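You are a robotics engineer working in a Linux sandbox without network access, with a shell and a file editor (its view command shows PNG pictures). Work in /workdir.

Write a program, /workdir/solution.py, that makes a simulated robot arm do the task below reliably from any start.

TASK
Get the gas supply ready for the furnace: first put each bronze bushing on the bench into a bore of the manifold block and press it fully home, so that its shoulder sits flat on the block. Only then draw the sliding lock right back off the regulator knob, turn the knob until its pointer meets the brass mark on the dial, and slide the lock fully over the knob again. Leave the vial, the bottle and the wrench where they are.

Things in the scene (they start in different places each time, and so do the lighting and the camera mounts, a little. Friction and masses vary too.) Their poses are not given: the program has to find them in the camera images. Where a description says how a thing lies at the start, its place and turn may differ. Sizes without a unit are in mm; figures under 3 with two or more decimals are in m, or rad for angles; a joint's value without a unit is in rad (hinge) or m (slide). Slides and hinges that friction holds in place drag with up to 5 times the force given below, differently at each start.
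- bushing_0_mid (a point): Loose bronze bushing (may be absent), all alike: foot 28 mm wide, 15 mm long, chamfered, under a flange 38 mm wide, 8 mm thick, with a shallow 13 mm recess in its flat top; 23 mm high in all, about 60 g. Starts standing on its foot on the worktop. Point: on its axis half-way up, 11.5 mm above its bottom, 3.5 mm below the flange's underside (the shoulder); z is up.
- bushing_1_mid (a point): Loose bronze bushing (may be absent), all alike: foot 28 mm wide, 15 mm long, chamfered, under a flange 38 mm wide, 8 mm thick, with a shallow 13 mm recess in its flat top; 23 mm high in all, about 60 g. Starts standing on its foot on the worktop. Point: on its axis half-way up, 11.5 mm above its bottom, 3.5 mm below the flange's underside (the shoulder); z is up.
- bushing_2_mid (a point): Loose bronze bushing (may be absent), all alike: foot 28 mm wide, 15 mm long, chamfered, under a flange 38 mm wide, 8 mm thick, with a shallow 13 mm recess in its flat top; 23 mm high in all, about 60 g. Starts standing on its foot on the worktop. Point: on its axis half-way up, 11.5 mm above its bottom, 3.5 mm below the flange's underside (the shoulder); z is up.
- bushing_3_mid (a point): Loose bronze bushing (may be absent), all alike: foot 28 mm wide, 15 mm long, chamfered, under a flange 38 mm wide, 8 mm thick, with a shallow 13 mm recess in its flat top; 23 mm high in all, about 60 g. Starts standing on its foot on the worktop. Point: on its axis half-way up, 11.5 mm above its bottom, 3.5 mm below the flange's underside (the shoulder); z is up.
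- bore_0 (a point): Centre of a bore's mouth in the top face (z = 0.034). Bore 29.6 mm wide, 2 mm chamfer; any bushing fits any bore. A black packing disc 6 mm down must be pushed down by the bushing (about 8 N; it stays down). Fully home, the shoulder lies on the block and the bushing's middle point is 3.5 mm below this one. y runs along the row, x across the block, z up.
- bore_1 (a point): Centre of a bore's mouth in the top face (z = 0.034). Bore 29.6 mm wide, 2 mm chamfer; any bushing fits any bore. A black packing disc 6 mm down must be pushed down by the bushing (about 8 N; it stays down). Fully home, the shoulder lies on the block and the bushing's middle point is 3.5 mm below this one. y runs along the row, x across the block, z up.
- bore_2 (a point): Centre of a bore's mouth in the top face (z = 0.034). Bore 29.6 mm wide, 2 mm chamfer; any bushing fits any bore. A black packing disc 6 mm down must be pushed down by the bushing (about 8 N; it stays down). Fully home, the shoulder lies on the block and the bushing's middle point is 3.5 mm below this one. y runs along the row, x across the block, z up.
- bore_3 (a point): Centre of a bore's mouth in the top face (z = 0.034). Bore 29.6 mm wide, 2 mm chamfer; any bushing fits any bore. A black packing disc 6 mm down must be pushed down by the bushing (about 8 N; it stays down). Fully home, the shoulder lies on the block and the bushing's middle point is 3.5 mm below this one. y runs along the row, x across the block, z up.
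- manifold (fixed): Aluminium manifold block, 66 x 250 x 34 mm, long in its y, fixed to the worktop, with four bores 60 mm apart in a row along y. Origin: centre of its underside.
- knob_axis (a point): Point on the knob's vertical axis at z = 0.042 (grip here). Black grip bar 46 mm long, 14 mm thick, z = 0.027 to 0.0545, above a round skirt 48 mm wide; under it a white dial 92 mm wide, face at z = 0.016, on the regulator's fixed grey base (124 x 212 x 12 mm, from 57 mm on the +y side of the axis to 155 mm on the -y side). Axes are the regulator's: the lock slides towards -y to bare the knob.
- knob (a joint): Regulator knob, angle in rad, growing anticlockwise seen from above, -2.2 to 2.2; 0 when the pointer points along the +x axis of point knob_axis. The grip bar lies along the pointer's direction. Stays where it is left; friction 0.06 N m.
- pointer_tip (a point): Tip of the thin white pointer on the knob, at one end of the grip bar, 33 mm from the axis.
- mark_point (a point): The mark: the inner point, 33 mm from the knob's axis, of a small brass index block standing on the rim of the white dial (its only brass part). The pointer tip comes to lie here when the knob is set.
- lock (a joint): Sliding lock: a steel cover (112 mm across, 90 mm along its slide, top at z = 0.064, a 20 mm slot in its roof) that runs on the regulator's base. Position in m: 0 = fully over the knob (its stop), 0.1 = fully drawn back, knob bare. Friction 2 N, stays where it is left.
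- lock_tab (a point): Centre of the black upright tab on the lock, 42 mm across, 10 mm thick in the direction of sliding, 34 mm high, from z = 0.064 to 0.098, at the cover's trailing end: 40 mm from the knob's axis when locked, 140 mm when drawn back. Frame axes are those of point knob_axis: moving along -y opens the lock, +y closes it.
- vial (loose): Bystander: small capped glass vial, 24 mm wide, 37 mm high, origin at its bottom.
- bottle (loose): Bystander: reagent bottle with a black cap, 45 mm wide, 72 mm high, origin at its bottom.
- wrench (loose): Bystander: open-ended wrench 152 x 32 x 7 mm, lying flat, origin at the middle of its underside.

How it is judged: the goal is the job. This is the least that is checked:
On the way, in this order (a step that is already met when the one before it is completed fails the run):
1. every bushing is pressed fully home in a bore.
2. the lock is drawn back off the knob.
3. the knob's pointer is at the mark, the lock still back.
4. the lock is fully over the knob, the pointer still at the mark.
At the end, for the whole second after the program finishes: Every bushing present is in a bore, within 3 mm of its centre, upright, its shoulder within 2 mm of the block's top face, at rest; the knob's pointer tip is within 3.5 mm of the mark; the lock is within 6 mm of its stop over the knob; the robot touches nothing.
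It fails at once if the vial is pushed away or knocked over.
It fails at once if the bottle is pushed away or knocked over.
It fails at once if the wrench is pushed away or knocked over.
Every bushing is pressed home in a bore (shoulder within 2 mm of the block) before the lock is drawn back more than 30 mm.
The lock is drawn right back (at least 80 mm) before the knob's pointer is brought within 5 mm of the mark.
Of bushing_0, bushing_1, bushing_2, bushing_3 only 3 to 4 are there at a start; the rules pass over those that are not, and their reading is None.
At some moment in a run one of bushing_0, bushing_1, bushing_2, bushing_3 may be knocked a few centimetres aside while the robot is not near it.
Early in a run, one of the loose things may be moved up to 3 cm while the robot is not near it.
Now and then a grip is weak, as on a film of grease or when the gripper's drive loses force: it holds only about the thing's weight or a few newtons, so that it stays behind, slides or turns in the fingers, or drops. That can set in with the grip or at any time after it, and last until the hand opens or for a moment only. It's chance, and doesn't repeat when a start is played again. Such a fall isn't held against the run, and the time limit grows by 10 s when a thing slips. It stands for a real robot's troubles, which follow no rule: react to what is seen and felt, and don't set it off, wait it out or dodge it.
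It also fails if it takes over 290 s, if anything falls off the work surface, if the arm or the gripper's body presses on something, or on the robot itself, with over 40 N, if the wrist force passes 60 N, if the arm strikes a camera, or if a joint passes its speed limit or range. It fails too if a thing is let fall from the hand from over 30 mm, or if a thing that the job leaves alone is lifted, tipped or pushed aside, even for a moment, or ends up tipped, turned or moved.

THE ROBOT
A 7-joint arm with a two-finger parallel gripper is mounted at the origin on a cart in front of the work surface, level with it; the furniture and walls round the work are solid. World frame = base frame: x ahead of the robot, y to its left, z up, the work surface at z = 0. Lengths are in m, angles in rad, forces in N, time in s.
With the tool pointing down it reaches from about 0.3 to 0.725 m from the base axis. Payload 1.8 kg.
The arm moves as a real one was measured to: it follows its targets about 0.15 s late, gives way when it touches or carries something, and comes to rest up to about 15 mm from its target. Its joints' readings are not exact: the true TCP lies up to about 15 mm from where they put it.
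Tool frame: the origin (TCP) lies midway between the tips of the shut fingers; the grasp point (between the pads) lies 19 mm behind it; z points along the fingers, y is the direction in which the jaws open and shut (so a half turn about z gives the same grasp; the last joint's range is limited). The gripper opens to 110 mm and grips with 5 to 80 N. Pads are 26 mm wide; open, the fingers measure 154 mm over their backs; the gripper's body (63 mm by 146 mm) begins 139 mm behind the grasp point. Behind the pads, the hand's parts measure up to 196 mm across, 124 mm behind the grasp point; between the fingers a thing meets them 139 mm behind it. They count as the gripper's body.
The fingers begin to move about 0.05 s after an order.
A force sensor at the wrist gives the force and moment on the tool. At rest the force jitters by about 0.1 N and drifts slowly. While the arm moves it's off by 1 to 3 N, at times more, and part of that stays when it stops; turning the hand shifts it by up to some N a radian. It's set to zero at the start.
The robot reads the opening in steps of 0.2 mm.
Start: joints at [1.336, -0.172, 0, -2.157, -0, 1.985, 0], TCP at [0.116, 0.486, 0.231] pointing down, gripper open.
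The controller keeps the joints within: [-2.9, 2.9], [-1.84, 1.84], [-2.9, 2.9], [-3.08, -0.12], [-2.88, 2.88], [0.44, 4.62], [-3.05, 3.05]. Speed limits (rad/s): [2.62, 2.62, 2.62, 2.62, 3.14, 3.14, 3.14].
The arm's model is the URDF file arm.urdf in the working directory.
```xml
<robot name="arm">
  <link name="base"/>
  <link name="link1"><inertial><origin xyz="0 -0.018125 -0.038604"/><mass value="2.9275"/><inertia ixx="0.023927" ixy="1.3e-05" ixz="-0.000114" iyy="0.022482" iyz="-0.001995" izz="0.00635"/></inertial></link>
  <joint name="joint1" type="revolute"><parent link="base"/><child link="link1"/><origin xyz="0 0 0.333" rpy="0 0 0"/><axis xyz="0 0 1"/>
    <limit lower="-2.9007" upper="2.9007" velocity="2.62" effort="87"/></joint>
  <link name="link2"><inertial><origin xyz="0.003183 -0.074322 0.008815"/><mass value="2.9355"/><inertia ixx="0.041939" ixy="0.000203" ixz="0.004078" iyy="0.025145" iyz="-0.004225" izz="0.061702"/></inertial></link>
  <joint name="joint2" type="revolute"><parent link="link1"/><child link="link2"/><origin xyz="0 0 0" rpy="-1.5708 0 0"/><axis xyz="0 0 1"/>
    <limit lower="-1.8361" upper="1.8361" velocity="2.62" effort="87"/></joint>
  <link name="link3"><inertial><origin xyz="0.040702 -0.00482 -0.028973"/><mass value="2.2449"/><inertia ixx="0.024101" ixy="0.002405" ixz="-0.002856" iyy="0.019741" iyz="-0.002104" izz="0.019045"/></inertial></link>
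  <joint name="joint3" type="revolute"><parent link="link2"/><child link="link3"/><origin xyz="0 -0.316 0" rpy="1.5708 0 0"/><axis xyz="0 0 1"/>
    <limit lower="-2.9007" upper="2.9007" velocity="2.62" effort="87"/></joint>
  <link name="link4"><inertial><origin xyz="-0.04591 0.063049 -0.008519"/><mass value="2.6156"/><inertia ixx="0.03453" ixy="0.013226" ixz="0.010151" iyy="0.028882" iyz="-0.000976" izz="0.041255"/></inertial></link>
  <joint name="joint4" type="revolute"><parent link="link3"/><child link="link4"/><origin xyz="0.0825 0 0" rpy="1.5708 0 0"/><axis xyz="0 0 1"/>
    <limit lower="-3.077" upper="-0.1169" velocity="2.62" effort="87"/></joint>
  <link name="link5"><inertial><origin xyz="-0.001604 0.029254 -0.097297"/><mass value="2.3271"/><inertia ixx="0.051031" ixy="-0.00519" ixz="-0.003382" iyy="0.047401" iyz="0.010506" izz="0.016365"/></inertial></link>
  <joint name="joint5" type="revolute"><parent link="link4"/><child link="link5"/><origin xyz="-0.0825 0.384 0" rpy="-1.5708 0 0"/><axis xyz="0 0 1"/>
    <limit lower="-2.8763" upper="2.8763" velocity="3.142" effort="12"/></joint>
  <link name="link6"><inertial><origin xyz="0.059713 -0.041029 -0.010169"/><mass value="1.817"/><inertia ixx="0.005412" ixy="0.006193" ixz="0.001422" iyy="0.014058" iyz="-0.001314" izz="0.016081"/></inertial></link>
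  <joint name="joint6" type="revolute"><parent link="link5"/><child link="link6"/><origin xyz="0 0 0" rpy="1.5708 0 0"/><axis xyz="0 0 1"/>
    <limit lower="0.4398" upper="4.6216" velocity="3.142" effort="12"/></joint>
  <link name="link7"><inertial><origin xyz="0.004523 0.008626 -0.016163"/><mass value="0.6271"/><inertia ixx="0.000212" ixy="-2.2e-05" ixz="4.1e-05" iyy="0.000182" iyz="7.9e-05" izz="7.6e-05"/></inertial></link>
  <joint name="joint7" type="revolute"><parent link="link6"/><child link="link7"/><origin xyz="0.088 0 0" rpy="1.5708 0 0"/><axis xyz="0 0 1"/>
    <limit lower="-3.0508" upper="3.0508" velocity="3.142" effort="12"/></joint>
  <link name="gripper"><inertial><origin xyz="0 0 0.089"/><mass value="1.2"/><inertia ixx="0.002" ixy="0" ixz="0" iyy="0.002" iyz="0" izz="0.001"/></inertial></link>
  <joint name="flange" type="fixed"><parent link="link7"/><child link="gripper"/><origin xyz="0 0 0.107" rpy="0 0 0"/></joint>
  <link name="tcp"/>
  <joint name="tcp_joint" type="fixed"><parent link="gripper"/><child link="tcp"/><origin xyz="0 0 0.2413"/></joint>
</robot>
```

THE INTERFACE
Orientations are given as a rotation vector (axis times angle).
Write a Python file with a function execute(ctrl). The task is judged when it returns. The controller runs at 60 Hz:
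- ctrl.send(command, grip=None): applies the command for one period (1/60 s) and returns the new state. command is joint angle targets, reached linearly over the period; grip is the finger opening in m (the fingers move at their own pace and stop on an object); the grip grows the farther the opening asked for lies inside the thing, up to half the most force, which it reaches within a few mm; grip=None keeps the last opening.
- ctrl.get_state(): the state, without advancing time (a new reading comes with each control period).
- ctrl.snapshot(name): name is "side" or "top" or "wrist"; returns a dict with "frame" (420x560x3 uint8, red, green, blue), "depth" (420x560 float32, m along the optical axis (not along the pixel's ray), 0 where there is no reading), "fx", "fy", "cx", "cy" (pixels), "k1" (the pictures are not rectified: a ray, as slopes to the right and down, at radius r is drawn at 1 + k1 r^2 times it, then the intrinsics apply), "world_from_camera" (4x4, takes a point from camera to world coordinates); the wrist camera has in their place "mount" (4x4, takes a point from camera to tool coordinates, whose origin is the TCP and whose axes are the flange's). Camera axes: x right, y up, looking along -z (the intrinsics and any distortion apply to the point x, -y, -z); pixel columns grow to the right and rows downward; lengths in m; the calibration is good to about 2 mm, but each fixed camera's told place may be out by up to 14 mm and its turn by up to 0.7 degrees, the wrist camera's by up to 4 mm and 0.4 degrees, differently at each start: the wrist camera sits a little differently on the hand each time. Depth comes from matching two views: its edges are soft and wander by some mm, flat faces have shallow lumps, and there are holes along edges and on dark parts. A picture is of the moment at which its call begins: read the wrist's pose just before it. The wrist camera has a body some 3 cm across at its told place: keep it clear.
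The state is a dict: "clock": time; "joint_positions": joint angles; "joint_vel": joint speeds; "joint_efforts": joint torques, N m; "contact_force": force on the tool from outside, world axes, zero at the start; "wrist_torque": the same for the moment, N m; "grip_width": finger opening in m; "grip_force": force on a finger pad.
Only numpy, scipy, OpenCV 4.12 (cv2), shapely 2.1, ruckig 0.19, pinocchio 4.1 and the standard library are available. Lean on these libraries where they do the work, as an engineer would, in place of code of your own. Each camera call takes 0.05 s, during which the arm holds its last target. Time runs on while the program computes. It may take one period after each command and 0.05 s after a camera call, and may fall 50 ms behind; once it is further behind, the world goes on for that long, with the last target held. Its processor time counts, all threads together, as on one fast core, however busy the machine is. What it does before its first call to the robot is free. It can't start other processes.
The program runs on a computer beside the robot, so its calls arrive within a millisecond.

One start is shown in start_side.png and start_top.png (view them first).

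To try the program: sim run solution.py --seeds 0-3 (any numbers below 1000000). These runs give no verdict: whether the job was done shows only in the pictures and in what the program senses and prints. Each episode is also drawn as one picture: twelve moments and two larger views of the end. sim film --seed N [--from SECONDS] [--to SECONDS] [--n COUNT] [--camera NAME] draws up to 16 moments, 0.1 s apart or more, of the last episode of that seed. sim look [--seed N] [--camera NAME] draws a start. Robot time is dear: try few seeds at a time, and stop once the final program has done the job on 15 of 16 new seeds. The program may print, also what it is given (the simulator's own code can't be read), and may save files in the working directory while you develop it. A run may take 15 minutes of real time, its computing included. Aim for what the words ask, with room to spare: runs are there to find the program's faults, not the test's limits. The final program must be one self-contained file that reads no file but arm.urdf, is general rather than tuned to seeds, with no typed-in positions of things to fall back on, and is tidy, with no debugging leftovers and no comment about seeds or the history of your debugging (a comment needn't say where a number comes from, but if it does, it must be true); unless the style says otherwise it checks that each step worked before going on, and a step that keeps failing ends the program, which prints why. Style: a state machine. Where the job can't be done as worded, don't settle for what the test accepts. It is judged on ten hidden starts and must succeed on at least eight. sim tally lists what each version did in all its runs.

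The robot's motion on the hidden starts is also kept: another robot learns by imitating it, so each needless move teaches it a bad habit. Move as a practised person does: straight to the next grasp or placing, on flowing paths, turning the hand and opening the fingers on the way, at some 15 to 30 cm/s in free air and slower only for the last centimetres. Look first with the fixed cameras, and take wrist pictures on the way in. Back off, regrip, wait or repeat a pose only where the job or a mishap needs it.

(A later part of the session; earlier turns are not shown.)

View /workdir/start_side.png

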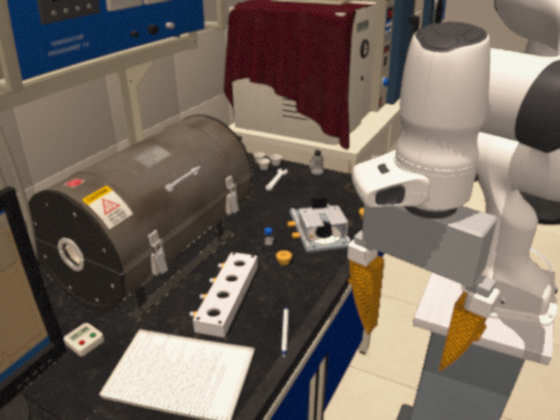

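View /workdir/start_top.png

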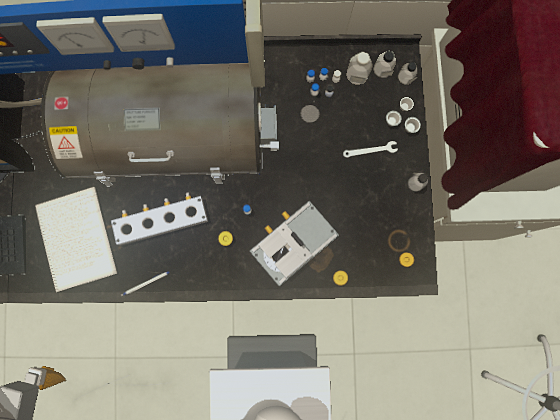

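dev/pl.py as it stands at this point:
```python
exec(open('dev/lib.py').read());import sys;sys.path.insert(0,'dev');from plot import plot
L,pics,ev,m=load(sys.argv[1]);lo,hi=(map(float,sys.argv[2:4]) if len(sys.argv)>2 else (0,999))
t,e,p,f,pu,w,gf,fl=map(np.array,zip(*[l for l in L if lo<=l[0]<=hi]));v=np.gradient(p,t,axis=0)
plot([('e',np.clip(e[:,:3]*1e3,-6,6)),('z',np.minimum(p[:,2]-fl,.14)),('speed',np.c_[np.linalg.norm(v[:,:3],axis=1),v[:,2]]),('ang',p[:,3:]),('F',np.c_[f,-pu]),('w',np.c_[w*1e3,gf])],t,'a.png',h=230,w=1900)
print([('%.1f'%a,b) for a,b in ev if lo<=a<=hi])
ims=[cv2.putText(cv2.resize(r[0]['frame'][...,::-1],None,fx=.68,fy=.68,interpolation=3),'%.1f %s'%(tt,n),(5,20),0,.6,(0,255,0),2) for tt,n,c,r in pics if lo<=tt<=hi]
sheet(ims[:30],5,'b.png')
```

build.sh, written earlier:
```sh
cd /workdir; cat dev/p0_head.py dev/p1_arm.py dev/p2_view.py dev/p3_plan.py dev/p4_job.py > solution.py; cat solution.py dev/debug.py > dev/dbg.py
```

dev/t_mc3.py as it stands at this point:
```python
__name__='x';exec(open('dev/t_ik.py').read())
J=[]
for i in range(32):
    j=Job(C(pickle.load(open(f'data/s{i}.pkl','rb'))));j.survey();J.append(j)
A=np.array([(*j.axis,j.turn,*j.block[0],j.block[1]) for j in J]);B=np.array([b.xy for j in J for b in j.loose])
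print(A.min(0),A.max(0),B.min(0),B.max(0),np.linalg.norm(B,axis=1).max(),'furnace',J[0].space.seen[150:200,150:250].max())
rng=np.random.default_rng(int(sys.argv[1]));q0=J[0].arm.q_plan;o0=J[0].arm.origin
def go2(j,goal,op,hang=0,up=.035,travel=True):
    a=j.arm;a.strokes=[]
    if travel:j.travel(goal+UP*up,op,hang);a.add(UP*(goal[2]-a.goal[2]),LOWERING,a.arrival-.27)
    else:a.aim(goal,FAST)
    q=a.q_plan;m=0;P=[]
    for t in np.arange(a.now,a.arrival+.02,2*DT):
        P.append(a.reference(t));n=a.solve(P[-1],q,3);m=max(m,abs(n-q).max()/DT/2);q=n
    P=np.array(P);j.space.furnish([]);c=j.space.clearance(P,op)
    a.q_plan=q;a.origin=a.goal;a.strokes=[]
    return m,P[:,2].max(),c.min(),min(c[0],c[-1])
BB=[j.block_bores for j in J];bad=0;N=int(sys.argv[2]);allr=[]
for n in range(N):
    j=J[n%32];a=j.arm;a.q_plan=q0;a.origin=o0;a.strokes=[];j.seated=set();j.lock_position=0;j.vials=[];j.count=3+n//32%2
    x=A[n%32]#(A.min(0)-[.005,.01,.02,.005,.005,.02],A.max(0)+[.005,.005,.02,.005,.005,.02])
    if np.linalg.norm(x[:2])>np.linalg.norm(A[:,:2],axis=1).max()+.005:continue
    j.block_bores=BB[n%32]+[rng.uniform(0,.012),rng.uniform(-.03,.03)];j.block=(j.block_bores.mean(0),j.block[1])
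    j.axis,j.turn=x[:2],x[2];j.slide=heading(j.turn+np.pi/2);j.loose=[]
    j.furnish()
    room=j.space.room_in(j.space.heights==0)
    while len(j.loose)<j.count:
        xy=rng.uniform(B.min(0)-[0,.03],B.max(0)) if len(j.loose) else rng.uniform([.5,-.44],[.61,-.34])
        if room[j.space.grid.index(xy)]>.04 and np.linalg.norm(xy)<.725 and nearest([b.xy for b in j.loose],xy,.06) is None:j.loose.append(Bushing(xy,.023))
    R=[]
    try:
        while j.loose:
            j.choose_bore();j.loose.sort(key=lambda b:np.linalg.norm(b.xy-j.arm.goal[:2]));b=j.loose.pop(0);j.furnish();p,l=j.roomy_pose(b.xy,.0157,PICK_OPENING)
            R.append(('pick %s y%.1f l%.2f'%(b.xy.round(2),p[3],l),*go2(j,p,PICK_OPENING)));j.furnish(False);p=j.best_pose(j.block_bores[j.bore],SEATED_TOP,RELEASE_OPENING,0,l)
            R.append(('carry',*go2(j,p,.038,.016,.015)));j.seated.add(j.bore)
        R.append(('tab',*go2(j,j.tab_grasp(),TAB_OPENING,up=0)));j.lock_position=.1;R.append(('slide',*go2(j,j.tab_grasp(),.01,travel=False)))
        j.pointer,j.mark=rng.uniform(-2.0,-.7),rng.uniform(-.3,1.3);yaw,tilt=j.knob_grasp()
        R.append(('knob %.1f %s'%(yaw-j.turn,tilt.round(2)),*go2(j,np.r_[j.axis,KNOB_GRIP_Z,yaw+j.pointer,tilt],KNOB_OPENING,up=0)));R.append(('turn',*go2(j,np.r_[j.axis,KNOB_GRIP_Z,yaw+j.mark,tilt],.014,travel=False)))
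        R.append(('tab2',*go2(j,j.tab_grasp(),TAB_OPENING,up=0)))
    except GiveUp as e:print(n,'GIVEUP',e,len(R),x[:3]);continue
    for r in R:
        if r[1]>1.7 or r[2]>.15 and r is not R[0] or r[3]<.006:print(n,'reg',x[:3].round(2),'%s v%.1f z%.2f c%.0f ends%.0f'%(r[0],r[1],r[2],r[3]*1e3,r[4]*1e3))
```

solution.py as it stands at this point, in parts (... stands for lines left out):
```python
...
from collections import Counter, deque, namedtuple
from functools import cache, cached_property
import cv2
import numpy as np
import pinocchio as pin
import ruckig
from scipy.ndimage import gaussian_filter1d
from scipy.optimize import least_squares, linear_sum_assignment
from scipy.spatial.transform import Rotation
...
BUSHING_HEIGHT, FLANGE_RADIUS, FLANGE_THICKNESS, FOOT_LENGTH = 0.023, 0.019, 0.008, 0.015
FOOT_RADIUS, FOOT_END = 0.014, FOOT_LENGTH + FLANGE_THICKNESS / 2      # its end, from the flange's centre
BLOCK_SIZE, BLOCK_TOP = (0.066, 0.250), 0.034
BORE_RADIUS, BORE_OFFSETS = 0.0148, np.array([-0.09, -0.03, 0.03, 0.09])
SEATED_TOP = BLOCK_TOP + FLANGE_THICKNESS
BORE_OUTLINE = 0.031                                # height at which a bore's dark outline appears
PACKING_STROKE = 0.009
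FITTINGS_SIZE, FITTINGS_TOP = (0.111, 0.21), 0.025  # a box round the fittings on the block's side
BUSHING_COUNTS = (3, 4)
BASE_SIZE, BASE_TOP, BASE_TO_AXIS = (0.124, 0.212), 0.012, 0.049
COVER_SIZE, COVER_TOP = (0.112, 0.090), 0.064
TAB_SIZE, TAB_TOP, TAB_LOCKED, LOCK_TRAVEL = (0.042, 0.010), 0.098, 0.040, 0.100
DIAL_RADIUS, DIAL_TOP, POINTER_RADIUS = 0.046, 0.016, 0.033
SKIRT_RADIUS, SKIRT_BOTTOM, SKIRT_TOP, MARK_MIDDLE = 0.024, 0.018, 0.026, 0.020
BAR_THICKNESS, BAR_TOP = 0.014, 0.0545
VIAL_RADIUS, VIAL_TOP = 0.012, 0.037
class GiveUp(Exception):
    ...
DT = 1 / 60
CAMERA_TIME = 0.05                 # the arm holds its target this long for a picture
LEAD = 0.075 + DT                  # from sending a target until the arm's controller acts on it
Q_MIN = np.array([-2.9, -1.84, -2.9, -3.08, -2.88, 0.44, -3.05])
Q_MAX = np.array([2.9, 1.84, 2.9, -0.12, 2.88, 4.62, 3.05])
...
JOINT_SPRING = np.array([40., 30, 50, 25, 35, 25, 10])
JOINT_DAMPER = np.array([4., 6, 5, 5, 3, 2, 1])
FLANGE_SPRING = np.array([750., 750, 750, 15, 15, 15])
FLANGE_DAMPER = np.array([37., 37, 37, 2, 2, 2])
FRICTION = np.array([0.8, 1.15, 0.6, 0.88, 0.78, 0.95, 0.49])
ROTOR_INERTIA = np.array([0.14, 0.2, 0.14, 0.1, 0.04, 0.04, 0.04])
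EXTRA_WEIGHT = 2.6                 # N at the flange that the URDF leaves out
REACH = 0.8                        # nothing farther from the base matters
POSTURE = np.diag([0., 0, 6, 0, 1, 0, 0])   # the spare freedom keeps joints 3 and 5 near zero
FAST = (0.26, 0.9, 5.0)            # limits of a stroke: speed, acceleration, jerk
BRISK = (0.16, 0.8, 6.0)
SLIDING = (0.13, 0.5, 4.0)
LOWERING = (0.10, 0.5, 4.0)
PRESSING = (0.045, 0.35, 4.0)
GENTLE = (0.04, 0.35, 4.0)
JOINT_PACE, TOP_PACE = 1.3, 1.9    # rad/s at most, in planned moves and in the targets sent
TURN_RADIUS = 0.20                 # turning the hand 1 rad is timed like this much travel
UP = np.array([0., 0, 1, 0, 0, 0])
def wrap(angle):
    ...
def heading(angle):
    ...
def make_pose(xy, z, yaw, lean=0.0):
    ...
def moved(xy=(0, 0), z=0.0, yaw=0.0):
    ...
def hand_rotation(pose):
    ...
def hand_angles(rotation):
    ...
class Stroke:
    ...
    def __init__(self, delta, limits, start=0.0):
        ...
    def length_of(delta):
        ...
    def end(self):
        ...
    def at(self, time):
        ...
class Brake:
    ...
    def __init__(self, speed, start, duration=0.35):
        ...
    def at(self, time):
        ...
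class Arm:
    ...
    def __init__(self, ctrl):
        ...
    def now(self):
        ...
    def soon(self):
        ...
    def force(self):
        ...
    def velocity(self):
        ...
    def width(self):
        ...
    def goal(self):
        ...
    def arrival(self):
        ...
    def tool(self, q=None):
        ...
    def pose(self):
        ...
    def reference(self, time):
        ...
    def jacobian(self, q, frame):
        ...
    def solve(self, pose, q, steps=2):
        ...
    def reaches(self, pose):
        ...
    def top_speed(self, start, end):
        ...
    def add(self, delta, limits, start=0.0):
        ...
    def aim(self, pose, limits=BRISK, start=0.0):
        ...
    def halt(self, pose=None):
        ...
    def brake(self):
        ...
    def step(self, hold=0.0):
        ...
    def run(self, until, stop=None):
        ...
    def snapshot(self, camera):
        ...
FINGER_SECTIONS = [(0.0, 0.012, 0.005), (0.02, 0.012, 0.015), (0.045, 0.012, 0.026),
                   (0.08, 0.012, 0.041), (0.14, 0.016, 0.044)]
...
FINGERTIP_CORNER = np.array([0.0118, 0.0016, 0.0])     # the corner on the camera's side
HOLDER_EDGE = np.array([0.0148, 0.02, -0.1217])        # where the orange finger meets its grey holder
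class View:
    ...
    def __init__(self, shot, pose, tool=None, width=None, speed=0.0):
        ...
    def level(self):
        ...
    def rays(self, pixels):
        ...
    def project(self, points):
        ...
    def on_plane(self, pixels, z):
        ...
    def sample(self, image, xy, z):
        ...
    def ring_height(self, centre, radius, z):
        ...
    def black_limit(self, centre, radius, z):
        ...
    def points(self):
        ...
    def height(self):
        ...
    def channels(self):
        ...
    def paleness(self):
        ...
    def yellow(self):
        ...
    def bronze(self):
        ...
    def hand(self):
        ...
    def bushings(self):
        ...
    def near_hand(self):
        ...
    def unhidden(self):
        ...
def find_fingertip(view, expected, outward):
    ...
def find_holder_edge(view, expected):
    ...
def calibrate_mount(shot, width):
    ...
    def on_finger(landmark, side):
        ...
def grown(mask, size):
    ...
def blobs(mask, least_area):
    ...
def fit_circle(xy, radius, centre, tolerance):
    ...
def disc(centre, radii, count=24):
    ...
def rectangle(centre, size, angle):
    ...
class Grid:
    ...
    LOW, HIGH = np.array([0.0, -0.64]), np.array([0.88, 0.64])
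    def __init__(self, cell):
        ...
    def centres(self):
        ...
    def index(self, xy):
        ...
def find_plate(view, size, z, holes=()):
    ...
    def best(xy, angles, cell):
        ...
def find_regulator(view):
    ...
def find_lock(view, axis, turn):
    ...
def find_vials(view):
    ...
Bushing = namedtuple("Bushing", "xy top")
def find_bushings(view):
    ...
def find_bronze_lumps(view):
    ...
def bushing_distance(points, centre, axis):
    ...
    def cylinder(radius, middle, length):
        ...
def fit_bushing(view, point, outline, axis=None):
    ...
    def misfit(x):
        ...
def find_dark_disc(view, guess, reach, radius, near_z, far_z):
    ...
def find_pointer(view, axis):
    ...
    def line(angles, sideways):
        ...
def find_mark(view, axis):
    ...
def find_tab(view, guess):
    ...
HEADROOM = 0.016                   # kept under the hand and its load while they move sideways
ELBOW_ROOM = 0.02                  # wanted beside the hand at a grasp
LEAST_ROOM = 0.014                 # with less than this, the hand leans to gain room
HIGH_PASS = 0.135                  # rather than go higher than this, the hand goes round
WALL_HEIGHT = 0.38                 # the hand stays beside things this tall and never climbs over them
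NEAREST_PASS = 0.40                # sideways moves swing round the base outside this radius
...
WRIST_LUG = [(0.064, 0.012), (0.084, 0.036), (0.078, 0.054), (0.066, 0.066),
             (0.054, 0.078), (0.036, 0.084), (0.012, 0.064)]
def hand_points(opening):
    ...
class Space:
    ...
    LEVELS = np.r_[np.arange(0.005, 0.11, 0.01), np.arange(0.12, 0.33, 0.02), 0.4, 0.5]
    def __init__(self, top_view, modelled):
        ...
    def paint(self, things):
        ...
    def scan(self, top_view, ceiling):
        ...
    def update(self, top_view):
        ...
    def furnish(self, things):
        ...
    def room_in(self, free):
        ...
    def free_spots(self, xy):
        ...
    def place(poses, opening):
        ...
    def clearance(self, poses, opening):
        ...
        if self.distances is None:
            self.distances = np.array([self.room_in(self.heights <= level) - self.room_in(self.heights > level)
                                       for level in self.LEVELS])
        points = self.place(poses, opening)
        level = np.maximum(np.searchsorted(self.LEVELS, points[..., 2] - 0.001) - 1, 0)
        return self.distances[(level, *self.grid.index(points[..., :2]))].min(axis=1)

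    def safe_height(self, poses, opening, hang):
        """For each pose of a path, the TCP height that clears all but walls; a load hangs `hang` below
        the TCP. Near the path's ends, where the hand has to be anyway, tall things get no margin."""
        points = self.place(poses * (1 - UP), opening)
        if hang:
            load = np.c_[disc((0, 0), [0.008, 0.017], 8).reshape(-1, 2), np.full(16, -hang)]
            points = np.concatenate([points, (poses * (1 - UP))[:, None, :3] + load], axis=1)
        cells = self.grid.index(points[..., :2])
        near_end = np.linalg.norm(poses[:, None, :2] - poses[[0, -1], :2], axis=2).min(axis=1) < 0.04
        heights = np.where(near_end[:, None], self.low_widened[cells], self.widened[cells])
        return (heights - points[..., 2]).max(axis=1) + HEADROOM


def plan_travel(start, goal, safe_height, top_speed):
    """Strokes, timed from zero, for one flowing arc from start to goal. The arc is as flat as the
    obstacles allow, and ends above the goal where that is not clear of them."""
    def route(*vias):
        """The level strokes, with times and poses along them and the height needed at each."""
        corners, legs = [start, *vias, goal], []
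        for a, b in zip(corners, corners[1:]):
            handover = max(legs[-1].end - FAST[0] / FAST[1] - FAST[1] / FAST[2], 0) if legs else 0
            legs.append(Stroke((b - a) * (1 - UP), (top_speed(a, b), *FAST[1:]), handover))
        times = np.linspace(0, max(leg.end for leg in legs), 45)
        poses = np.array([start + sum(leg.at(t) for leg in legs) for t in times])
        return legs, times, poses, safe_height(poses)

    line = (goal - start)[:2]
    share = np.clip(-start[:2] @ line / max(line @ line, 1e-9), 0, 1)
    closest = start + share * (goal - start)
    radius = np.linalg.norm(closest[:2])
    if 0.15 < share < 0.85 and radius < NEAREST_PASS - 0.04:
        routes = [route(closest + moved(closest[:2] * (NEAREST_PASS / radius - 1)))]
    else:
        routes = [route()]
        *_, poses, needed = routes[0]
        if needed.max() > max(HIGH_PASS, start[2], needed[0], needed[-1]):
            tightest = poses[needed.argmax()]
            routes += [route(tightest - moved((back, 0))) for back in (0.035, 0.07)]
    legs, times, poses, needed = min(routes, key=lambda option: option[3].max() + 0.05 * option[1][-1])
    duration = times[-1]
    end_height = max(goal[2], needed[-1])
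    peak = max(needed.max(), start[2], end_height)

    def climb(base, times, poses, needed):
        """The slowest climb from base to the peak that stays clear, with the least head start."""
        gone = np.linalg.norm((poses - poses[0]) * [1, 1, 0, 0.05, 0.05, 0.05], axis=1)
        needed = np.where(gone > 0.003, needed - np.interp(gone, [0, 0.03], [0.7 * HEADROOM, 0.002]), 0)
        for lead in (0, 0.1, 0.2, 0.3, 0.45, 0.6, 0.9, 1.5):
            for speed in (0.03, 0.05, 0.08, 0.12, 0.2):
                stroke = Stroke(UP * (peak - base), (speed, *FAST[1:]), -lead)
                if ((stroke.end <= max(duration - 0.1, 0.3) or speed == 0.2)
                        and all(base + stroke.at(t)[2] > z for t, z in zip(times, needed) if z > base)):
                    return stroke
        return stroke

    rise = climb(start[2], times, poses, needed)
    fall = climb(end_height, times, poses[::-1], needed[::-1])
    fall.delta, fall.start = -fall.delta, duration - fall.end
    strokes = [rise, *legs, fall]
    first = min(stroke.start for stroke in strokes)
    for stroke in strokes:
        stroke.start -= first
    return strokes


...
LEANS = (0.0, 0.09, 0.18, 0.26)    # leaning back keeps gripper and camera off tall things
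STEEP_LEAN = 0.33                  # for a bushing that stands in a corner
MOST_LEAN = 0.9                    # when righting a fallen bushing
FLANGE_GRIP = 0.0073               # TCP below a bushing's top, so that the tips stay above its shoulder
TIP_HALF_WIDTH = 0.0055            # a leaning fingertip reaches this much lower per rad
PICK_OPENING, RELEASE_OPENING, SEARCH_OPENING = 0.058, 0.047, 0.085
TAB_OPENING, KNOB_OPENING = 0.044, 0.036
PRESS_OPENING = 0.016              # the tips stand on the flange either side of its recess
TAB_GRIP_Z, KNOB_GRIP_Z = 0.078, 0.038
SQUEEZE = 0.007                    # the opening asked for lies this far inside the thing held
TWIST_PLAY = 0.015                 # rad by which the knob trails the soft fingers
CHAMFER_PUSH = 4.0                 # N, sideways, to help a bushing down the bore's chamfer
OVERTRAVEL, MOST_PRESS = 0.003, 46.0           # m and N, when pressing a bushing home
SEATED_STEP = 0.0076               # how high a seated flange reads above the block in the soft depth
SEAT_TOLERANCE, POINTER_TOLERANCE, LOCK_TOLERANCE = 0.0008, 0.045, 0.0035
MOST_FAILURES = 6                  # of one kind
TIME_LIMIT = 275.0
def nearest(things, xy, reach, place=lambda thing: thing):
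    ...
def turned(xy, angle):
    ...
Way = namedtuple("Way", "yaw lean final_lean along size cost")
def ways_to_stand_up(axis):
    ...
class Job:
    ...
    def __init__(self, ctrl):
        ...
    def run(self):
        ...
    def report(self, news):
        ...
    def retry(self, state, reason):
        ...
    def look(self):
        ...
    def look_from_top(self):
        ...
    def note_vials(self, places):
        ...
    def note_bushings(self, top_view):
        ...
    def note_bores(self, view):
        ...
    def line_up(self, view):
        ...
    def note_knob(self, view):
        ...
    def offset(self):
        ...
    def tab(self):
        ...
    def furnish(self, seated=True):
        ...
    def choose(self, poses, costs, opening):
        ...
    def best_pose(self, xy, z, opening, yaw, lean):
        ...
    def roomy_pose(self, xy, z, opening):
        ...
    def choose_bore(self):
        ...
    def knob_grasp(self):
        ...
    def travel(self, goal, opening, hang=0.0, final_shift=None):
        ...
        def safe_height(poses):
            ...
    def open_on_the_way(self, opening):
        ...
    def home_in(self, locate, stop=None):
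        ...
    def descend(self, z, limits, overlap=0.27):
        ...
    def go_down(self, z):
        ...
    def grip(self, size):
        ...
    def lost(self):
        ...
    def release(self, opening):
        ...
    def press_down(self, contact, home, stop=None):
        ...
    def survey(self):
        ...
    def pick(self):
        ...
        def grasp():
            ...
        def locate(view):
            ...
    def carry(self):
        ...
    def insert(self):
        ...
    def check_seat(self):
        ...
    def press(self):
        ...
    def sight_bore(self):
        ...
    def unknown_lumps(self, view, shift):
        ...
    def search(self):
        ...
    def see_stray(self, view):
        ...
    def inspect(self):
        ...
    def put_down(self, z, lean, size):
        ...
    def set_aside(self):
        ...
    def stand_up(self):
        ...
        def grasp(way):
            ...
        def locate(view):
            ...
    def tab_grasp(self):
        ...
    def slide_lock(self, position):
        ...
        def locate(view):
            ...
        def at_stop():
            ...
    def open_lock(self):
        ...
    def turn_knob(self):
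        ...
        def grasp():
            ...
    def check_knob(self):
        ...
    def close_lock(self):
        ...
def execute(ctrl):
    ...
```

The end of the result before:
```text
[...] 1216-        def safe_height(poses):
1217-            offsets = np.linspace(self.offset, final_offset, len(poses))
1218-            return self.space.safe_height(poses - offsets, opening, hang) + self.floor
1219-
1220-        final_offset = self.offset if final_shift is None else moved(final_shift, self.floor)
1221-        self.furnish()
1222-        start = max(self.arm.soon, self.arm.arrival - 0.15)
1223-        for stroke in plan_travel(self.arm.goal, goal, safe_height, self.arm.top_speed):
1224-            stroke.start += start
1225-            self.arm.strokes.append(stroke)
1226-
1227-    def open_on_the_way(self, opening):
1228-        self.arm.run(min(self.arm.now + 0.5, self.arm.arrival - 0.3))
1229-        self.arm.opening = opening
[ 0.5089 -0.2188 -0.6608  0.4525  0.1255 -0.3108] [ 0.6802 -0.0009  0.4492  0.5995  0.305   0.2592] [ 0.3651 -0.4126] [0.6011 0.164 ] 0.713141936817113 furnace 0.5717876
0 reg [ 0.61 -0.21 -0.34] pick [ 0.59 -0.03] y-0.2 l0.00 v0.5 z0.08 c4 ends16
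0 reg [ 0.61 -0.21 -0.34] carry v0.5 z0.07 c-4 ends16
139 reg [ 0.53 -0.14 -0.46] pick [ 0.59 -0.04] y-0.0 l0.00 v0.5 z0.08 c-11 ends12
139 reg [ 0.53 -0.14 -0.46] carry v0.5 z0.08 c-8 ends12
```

```bash
cd /workdir && python3 - <<'E'
s=open('dev/t_mc3.py').read()
s=s.replace("    a.q_plan=q;a.origin=a.goal;a.strokes=[]\n    return m,P","    if c.min()<.005:\n        pts=j.space.place(P,op);g=pts[...,2]-j.space.heights[j.space.grid.index(pts[...,:2])];g[j.space.heights[j.space.grid.index(pts[...,:2])]==0]=1;k=np.unravel_index(g.argmin(),g.shape);print('   true vertical gap',g.min(),pts[k],hand_points(op)[k[1]])\n    a.q_plan=q;a.origin=a.goal;a.strokes=[]\n    return m,P")
open('dev/t_mc3.py','w').write(s)
E
python3 dev/t_mc3.py 2 160; sim run solution.py --seeds 121
```

```text
[ 0.5089 -0.2188 -0.6608  0.4525  0.1255 -0.3108] [ 0.6802 -0.0009  0.4492  0.5995  0.305   0.2592] [ 0.3651 -0.4126] [0.6011 0.164 ] 0.713141936817113 furnace 0.5717876
   true vertical gap 0.014406138913598543 [0.6835 0.0117 0.2715] [ 0.0902 -0.0338 -0.205 ]
   true vertical gap 0.005304690651919797 [0.6782 0.0191 0.2628] [ 0.0902 -0.0338 -0.205 ]
0 reg [ 0.61 -0.21 -0.34] pick [ 0.59 -0.03] y-0.2 l0.00 v0.5 z0.08 c4 ends16
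0 reg [ 0.61 -0.21 -0.34] carry v0.5 z0.07 c-4 ends16
   true vertical gap 0.0010776854085181586 [0.6759 0.0151 0.2748] [ 0.0902 -0.0338 -0.205 ]
   true vertical gap 0.003407901400682256 [0.6746 0.0158 0.2771] [ 0.0902 -0.0338 -0.205 ]
139 reg [ 0.53 -0.14 -0.46] pick [ 0.59 -0.04] y-0.0 l0.00 v0.5 z0.08 c-11 ends12
139 reg [ 0.53 -0.14 -0.46] carry v0.5 z0.08 c-8 ends12
seed 121: ran (34.68 s, 0.23 s of it while the program computed)
  peaks (forces smoothed over 0.04 s; joint_speed as a share of its limit): {'wrist_N': 18.13, 'joint_speed': 0.41}
  printed:
    6.1 s: bushing 1 of 3 is home, shoulder gap -0.3 mm.
    12.9 s: bushing 2 of 3 is home, shoulder gap -0.4 mm.
    20.1 s: bushing 3 of 3 is home, shoulder gap -0.1 mm.
    29.3 s: pointer is 0.3 mm from the mark.
    32.9 s: lock is at its stop, measured at -1.7 mm.
    33.4 s: done.
seed 121 drawn, picture: /workdir/pics/film_99_121.png
1 run
```

```bash
cd /workdir && python3 - <<'E'
exec(open('dev/ed.py').read())
between('p3_plan','        near_end = ','\n\ndef plan_travel','''        wide, tight = ((heights[cells] - points[..., 2]).max(axis=1) for heights in (self.widened, self.low_widened))
        cramped = [end for end in (0, -1) if wide[end] > tight[end] + 0.03]
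        near = np.linalg.norm(poses[:, None, :2] - poses[cramped, :2], axis=2) < 0.04
        return np.where(near.any(axis=1), tight, wide) + HEADROOM
''')
edit('p3_plan',"Near the path's ends, where the hand has to be anyway, tall things get no margin.","Where the path has to start or end close to a tall thing, that thing gets no margin.")
E
sh dev/build.sh; awk 'length>120' solution.py; grep -n -A16 'def safe_height(self' solution.py; python3 dev/t_mc3.py 2 160; python3 dev/t_mc3.py 3 128; md5sum solution.py; sim run solution.py --seeds 121,123,124,125
```

```text
878:    def safe_height(self, poses, opening, hang):
879-        """For each pose of a path, the TCP height that clears all but walls; a load hangs `hang` below
880-        the TCP. Where the path has to start or end close to a tall thing, that thing gets no margin."""
881-        points = self.place(poses * (1 - UP), opening)
882-        if hang:
883-            load = np.c_[disc((0, 0), [0.008, 0.017], 8).reshape(-1, 2), np.full(16, -hang)]
884-            points = np.concatenate([points, (poses * (1 - UP))[:, None, :3] + load], axis=1)
885-        cells = self.grid.index(points[..., :2])
886-        wide, tight = ((heights[cells] - points[..., 2]).max(axis=1) for heights in (self.widened, self.low_widened))
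887-        cramped = [end for end in (0, -1) if wide[end] > tight[end] + 0.03]
888-        near = np.linalg.norm(poses[:, None, :2] - poses[cramped, :2], axis=2) < 0.04
889-        return np.where(near.any(axis=1), tight, wide) + HEADROOM
890-
891-
892-def plan_travel(start, goal, safe_height, top_speed):
893-    """Strokes, timed from zero, for one flowing arc from start to goal. The arc is as flat as the
894-    obstacles allow, and ends above the goal where that is not clear of them."""
[ 0.5089 -0.2188 -0.6608  0.4525  0.1255 -0.3108] [ 0.6802 -0.0009  0.4492  0.5995  0.305   0.2592] [ 0.3651 -0.4126] [0.6011 0.164 ] 0.713141936817113 furnace 0.5717876
   true vertical gap 0.014406138913598543 [0.6835 0.0117 0.2715] [ 0.0902 -0.0338 -0.205 ]
   true vertical gap 0.010312611531026028 [0.6782 0.0191 0.2678] [ 0.0902 -0.0338 -0.205 ]
0 reg [ 0.61 -0.21 -0.34] pick [ 0.59 -0.03] y-0.2 l0.00 v0.5 z0.08 c4 ends16
0 reg [ 0.61 -0.21 -0.34] carry v0.5 z0.07 c4 ends16
   true vertical gap 0.0010776854085181586 [0.6759 0.0151 0.2748] [ 0.0902 -0.0338 -0.205 ]
   true vertical gap 0.003407901400682256 [0.6746 0.0158 0.2771] [ 0.0902 -0.0338 -0.205 ]
139 reg [ 0.53 -0.14 -0.46] pick [ 0.59 -0.04] y-0.0 l0.00 v0.5 z0.08 c-11 ends12
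139 reg [ 0.53 -0.14 -0.46] carry v0.5 z0.08 c-8 ends12
[ 0.5089 -0.2188 -0.6608  0.4525  0.1255 -0.3108] [ 0.6802 -0.0009  0.4492  0.5995  0.305   0.2592] [ 0.3651 -0.4126] [0.6011 0.164 ] 0.713141936817113 furnace 0.5717876
e20c4dd81706f307af6777f58ffaefb2  solution.py
seed 121: ran (34.68 s, 0.23 s of it while the program computed)
  peaks (forces smoothed over 0.04 s; joint_speed as a share of its limit): {'wrist_N': 18.13, 'joint_speed': 0.41}
  printed:
    6.1 s: bushing 1 of 3 is home, shoulder gap -0.3 mm.
    12.9 s: bushing 2 of 3 is home, shoulder gap -0.4 mm.
    20.1 s: bushing 3 of 3 is home, shoulder gap -0.1 mm.
    29.3 s: pointer is 0.3 mm from the mark.
    32.9 s: lock is at its stop, measured at -1.7 mm.
    33.4 s: done.
seed 123: ran (36.33 s, 0.28 s of it while the program computed)
  peaks (forces smoothed over 0.04 s; joint_speed as a share of its limit): {'wrist_N': 18.12, 'joint_speed': 0.43}
  printed:
    7.7 s: bushing 1 of 3 is home, shoulder gap -0.1 mm.
    14.0 s: bushing 2 of 3 is home, shoulder gap -0.4 mm.
    21.2 s: bushing 3 of 3 is home, shoulder gap -0.2 mm.
    30.7 s: pointer is 0.4 mm from the mark.
    34.5 s: lock is at its stop, measured at -2.3 mm.
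    35.0 s: done.
seed 124: ran (35.26 s, 0.28 s of it while the program computed)
  peaks (forces smoothed over 0.04 s; joint_speed as a share of its limit): {'wrist_N': 17.9, 'joint_speed': 0.42}
  printed:
    6.8 s: bushing 1 of 3 is home, shoulder gap -0.2 mm.
    13.0 s: bushing 2 of 3 is home, shoulder gap -0.1 mm.
    20.5 s: bushing 3 of 3 is home, shoulder gap -0.1 mm.
    29.5 s: pointer is 0.1 mm from the mark.
    33.4 s: lock is at its stop, measured at -1.4 mm.
    34.0 s: done.
seed 125: ran (42.79 s, 0.28 s of it while the program computed)
  peaks (forces smoothed over 0.04 s; joint_speed as a share of its limit): {'wrist_N': 18.16, 'joint_speed': 0.45}
  printed:
    7.0 s: bushing 1 of 4 is home, shoulder gap -0.3 mm.
    13.3 s: bushing 2 of 4 is home, shoulder gap -0.1 mm.
    19.9 s: bushing 3 of 4 is home, shoulder gap -0.3 mm.
    27.2 s: bushing 4 of 4 is home, shoulder gap -0.1 mm.
    37.3 s: pointer is 0.4 mm from the mark.
    41.0 s: lock is at its stop, measured at -1.4 mm.
    41.5 s: done.
seed 121 drawn, picture: /workdir/pics/film_103_121.png
seed 123 drawn, picture: /workdir/pics/film_103_123.png
seed 124 drawn, picture: /workdir/pics/film_103_124.png
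seed 125 drawn, picture: /workdir/pics/film_103_125.png
4 run
```

```bash
cd /workdir && cat dev/drop.py; cat dev/dbg.py dev/drop.py > dev/dbg_drop.py; sim run dev/dbg_drop.py --seeds 12
```

```text

DROPS={};WHEN=[1.3,0.7,1.0,1.6]
def TICK(j,ev):
    a=j.arm;e=[x for x in ev if 'LAG' not in x[1]]
    if not e or e[-1][1]!='carry':return
    k=len(j.seated)
    if k not in DROPS and a.now-e[-1][0]>WHEN[k]:
        DROPS[k]=a.now;print('  INJECT drop %.1f'%a.now,a.pose()[:3],a.velocity)
        for _ in range(6):
            o=a.opening;a.opening=.044;Arm.step(a);a.opening=o
seed 12: ran (98.38 s, 1.3 s of it while the program computed)
  peaks (forces smoothed over 0.04 s; joint_speed as a share of its limit): {'wrist_N': 18.01, 'joint_speed': 0.47}
  printed:
      INJECT drop 5.4 [0.5154 0.1819 0.0731] [ 0.055   0.2592 -0.0013 -0.0029  0.0083  0.0305]
    5.6 s: bushing slipped out of the fingers.
      7.8 stray [0.523  0.2233 0.0529] [-0.0323  0.0022  0.9995] pick
      grip True 0.032490000000000005 20.70374485105276
    11.8 s: bushing 1 of 4 is home, shoulder gap 0.1 mm.
      11.9 seat bore 3 proud 0.1 hang 15.9 lean 0.0 w 31.6 maxF 19 lat 4
      grip True 0.032490000000000005 20.057009998708963
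      INJECT drop 16.0 [ 0.4531 -0.0596  0.0481] [ 0.0641  0.2529  0.0508 -0.0005 -0.0052  0.0887]
    16.3 s: bushing slipped out of the fingers.
      18.4 stray [0.4681 0.0137 0.0185] [0.1113 0.9246 0.3644] stand_up
      grip True 0.032490000000000005 15.708640711382031
    24.5 s: moved a fallen bushing.
      28.8 stray [0.4625 0.0413 0.0188] [-0.0055  0.0021  1.    ] pick
      grip True 0.032490000000000005 19.960019504651427
    33.3 s: bushing 2 of 4 is home, shoulder gap -0.1 mm.
      33.4 seat bore 2 proud -0.1 hang 16.3 lean 0.0 w 31.6 maxF 19 lat 2
      grip True 0.032490000000000005 20.247578267008066
      INJECT drop 37.6 [ 0.4984 -0.0529  0.0645] [ 0.0229  0.2607  0.0507  0.0001 -0.0071  0.1221]
    37.9 s: bushing slipped out of the fingers.
      39.8 stray [0.4968 0.0232 0.0187] [-0.1152  0.9298  0.3495] stand_up
    43.3 s: moved a fallen bushing.
      45.5 stray [0.4969 0.0447 0.0188] [-0.1192  0.9354  0.3329] stand_up
      grip True 0.032490000000000005 18.532607294619083
    52.6 s: moved a fallen bushing.
      55.9 stray [0.4589 0.041  0.0188] [-0.0096  0.0008  1.    ] pick
      grip True 0.032490000000000005 19.85019617713988
    60.2 s: bushing 3 of 4 is home, shoulder gap -0.3 mm.
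      60.3 seat bore 1 proud -0.3 hang 16.4 lean 0.0 w 31.6 maxF 19 lat 3
      62.0 big correction pick [-0.004  -0.0073 -0.0001  0.    ]
      grip True 0.032490000000000005 20.494285952299833
      INJECT drop 65.0 [0.5267 0.041  0.0846] [-0.0391  0.2398 -0.     -0.0001  0.0091  0.1347]
    65.3 s: bushing slipped out of the fingers.
      67.5 stray [0.4978 0.0374 0.0189] [-0.6753 -0.6452  0.3573] stand_up
      grip True 0.032490000000000005 15.769749144092202
    75.5 s: moved a fallen bushing.
      78.5 stray [0.4172 0.1212 0.0189] [-0.0059  0.003   1.    ] pick
      grip True 0.032490000000000005 19.687684122473
    82.6 s: bushing 4 of 4 is home, shoulder gap 0.1 mm.
      82.6 seat bore 0 proud 0.1 hang 16.3 lean 0.0 w 31.6 maxF 19 lat 3
      87.2 open_lock 100.0
      knob from -1.33 to 0.55 0.0 [0. 0.]
    92.7 s: pointer is 0.2 mm from the mark.
      92.7 knob pointer 0.545 mark 0.549
    96.4 s: lock is at its stop, measured at -1.1 mm.
      96.9 close_lock -1.1
    96.9 s: done.
      log 55989 trim 0.0 [(0.35, 'LAG 0.22'), (5.4667, 'LAG 0.12'), (7.7417, 'LAG 0.11'), (16.125, 'LAG 0.12'), (18.3583, 'LAG 0.15'), (28.6667, 'LAG 0.14'), (37.7, 'LAG 0.12'), (39.7083, 'LAG 0.12'), (45.3917, 'LAG 0.13'), (55.8083, 'LAG 0.13'), (65.1083, 'LAG 0.12'), (67.4583, 'LAG 0.12'), (78.375, 'LAG 0.15')]
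      last [2.6 1.5 1.1 0.9] vmax [0.03 0.02 0.   0.03 0.36 0.01 0.47] 69.34 stand_up
seed 12 drawn, picture: /workdir/pics/film_104_12.png
1 run
```

```bash
cd /workdir && md5sum solution.py; sim run solution.py --seeds 126-129
```

```text
e20c4dd81706f307af6777f58ffaefb2  solution.py
seed 126: ran (45.75 s, 0.28 s of it while the program computed)
  peaks (forces smoothed over 0.04 s; joint_speed as a share of its limit): {'wrist_N': 17.55, 'joint_speed': 0.44}
  printed:
    7.8 s: bushing 1 of 4 is home, shoulder gap -0.2 mm.
    14.2 s: bushing 2 of 4 is home, shoulder gap -0.3 mm.
    21.9 s: bushing 3 of 4 is home, shoulder gap 0.1 mm.
    30.0 s: bushing 4 of 4 is home, shoulder gap -0.5 mm.
    40.3 s: pointer is 0.1 mm from the mark.
    43.9 s: lock is at its stop, measured at -1.3 mm.
    44.5 s: done.
seed 127: ran (37.77 s, 0.28 s of it while the program computed)
  peaks (forces smoothed over 0.04 s; joint_speed as a share of its limit): {'wrist_N': 17.72, 'joint_speed': 0.41}
  printed:
    7.8 s: bushing 1 of 3 is home, shoulder gap -0.3 mm.
    15.7 s: bushing 2 of 3 is home, shoulder gap -0.0 mm.
    23.4 s: bushing 3 of 3 is home, shoulder gap -0.0 mm.
    32.3 s: pointer is 0.2 mm from the mark.
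    36.0 s: lock is at its stop, measured at -2.4 mm.
    36.5 s: done.
seed 128: ran (61.98 s, 0.43 s of it while the program computed)
  peaks (forces smoothed over 0.04 s; joint_speed as a share of its limit): {'wrist_N': 17.83, 'joint_speed': 0.62}
  printed:
    7.4 s: bushing 1 of 4 is home, shoulder gap 0.1 mm.
    11.5 s: bushing slipped out of the fingers.
    22.7 s: moved a fallen bushing.
    31.6 s: bushing 2 of 4 is home, shoulder gap -0.4 mm.
    39.1 s: bushing 3 of 4 is home, shoulder gap -0.1 mm.
    46.5 s: bushing 4 of 4 is home, shoulder gap -0.5 mm.
    52.7 s: knob not seen.
    53.1 s: knob not seen.
    56.4 s: pointer is 0.9 mm from the mark.
    60.2 s: lock is at its stop, measured at -1.1 mm.
    60.7 s: done.
seed 129: ran (38.25 s, 0.28 s of it while the program computed)
  peaks (forces smoothed over 0.04 s; joint_speed as a share of its limit): {'wrist_N': 17.49, 'joint_speed': 0.43}
  printed:
    6.6 s: bushing 1 of 3 is home, shoulder gap -0.1 mm.
    13.8 s: bushing 2 of 3 is home, shoulder gap -0.5 mm.
    21.4 s: bushing 3 of 3 is home, shoulder gap -0.3 mm.
    32.3 s: pointer is 0.2 mm from the mark.
    36.4 s: lock is at its stop, measured at -2.5 mm.
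    37.0 s: done.
seed 126 drawn, picture: /workdir/pics/film_108_126.png
seed 127 drawn, picture: /workdir/pics/film_108_127.png
seed 128 drawn, picture: /workdir/pics/film_108_128.png
seed 129 drawn, picture: /workdir/pics/film_108_129.png
4 run
```

```bash
cd /workdir && cp pics/film_108_128.png c.png; sed -i '/^MOST_FAILURES/d' dev/lock.py; cat dev/dbg.py dev/lock.py > dev/dbg_lock.py; sim run dev/dbg_lock.py --seeds 128 | tee o.txt; python3 dev/pl.py $(grep -o 'log [0-9]*' o.txt | cut -c5-) 6 14
```

View /workdir/b.png

View /workdir/c.png

```text
seed 128: ran (17.44 s, 0.21 s of it while the program computed)
  peaks (forces smoothed over 0.04 s; joint_speed as a share of its limit): {'wrist_N': 10.23, 'joint_speed': 0.42}
  printed:
    felt True 0.10101435825134895 axis [ 0.6031 -0.1315] 0.029203673205104863 shift [ 0.0021 -0.0057]
    knob True [-0.0005 -0.0062] [ 0.0035 -0.0065] -0.8467403274000205 0.30150794085972343 0.09964859552209093
      6.4 open_lock 100.0
      knob from -0.85 to 0.30 0.0 [0. 0.]
    knob False [ 0.0035 -0.0065] [ 0.0035 -0.0065] -0.8467403274000205 0.30150794085972343 0.04837489652641027
    knob False [ 0.0035 -0.0065] [ 0.0035 -0.0065] -0.8467403274000205 0.30150794085972343 -0.011345366020280974
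    knob False [ 0.0035 -0.0065] [ 0.0035 -0.0065] -0.8467403274000205 0.30150794085972343 -0.03915455526560248
    knob False [ 0.0035 -0.0065] [ 0.0035 -0.0065] -0.8467403274000205 0.30150794085972343 -0.03944958557984738
    knob True [ 0.0035 -0.0065] [ 0.0052 -0.0021] -0.8467403274000205 0.2970771333648344 -0.03508742242046681
    knob True [ 0.0052 -0.0021] [ 0.0038 -0.0038] 0.293750117191387 0.29339616536434115 -0.03953761412987187
    knob True [ 0.0038 -0.0038] [ 0.0031 -0.004 ] 0.2986111794902291 0.2925687542988067 -0.03673385324922415
    11.6 s: pointer is 0.1 mm from the mark.
      11.6 knob pointer 0.299 mark 0.293
    felt True -0.0018014939191052237 axis [ 0.6031 -0.1315] 0.029203673205104863 shift [ 0.0002 -0.0055]
    15.6 s: lock is at its stop, measured at -1.8 mm.
      16.1 close_lock -1.8
    16.1 s: done.
      log 26854 trim 0.0 [(0.3583, 'LAG 0.23')]
      last [] vmax [0.1  0.01 0.01 0.03 0.07 0.07 0.42] 7.47 turn_knob
seed 128 drawn, picture: /workdir/pics/film_109_128.png
1 run
[('6.4', 'turn_knob'), ('11.1', 'check_knob'), ('11.6', 'close_lock')]
```

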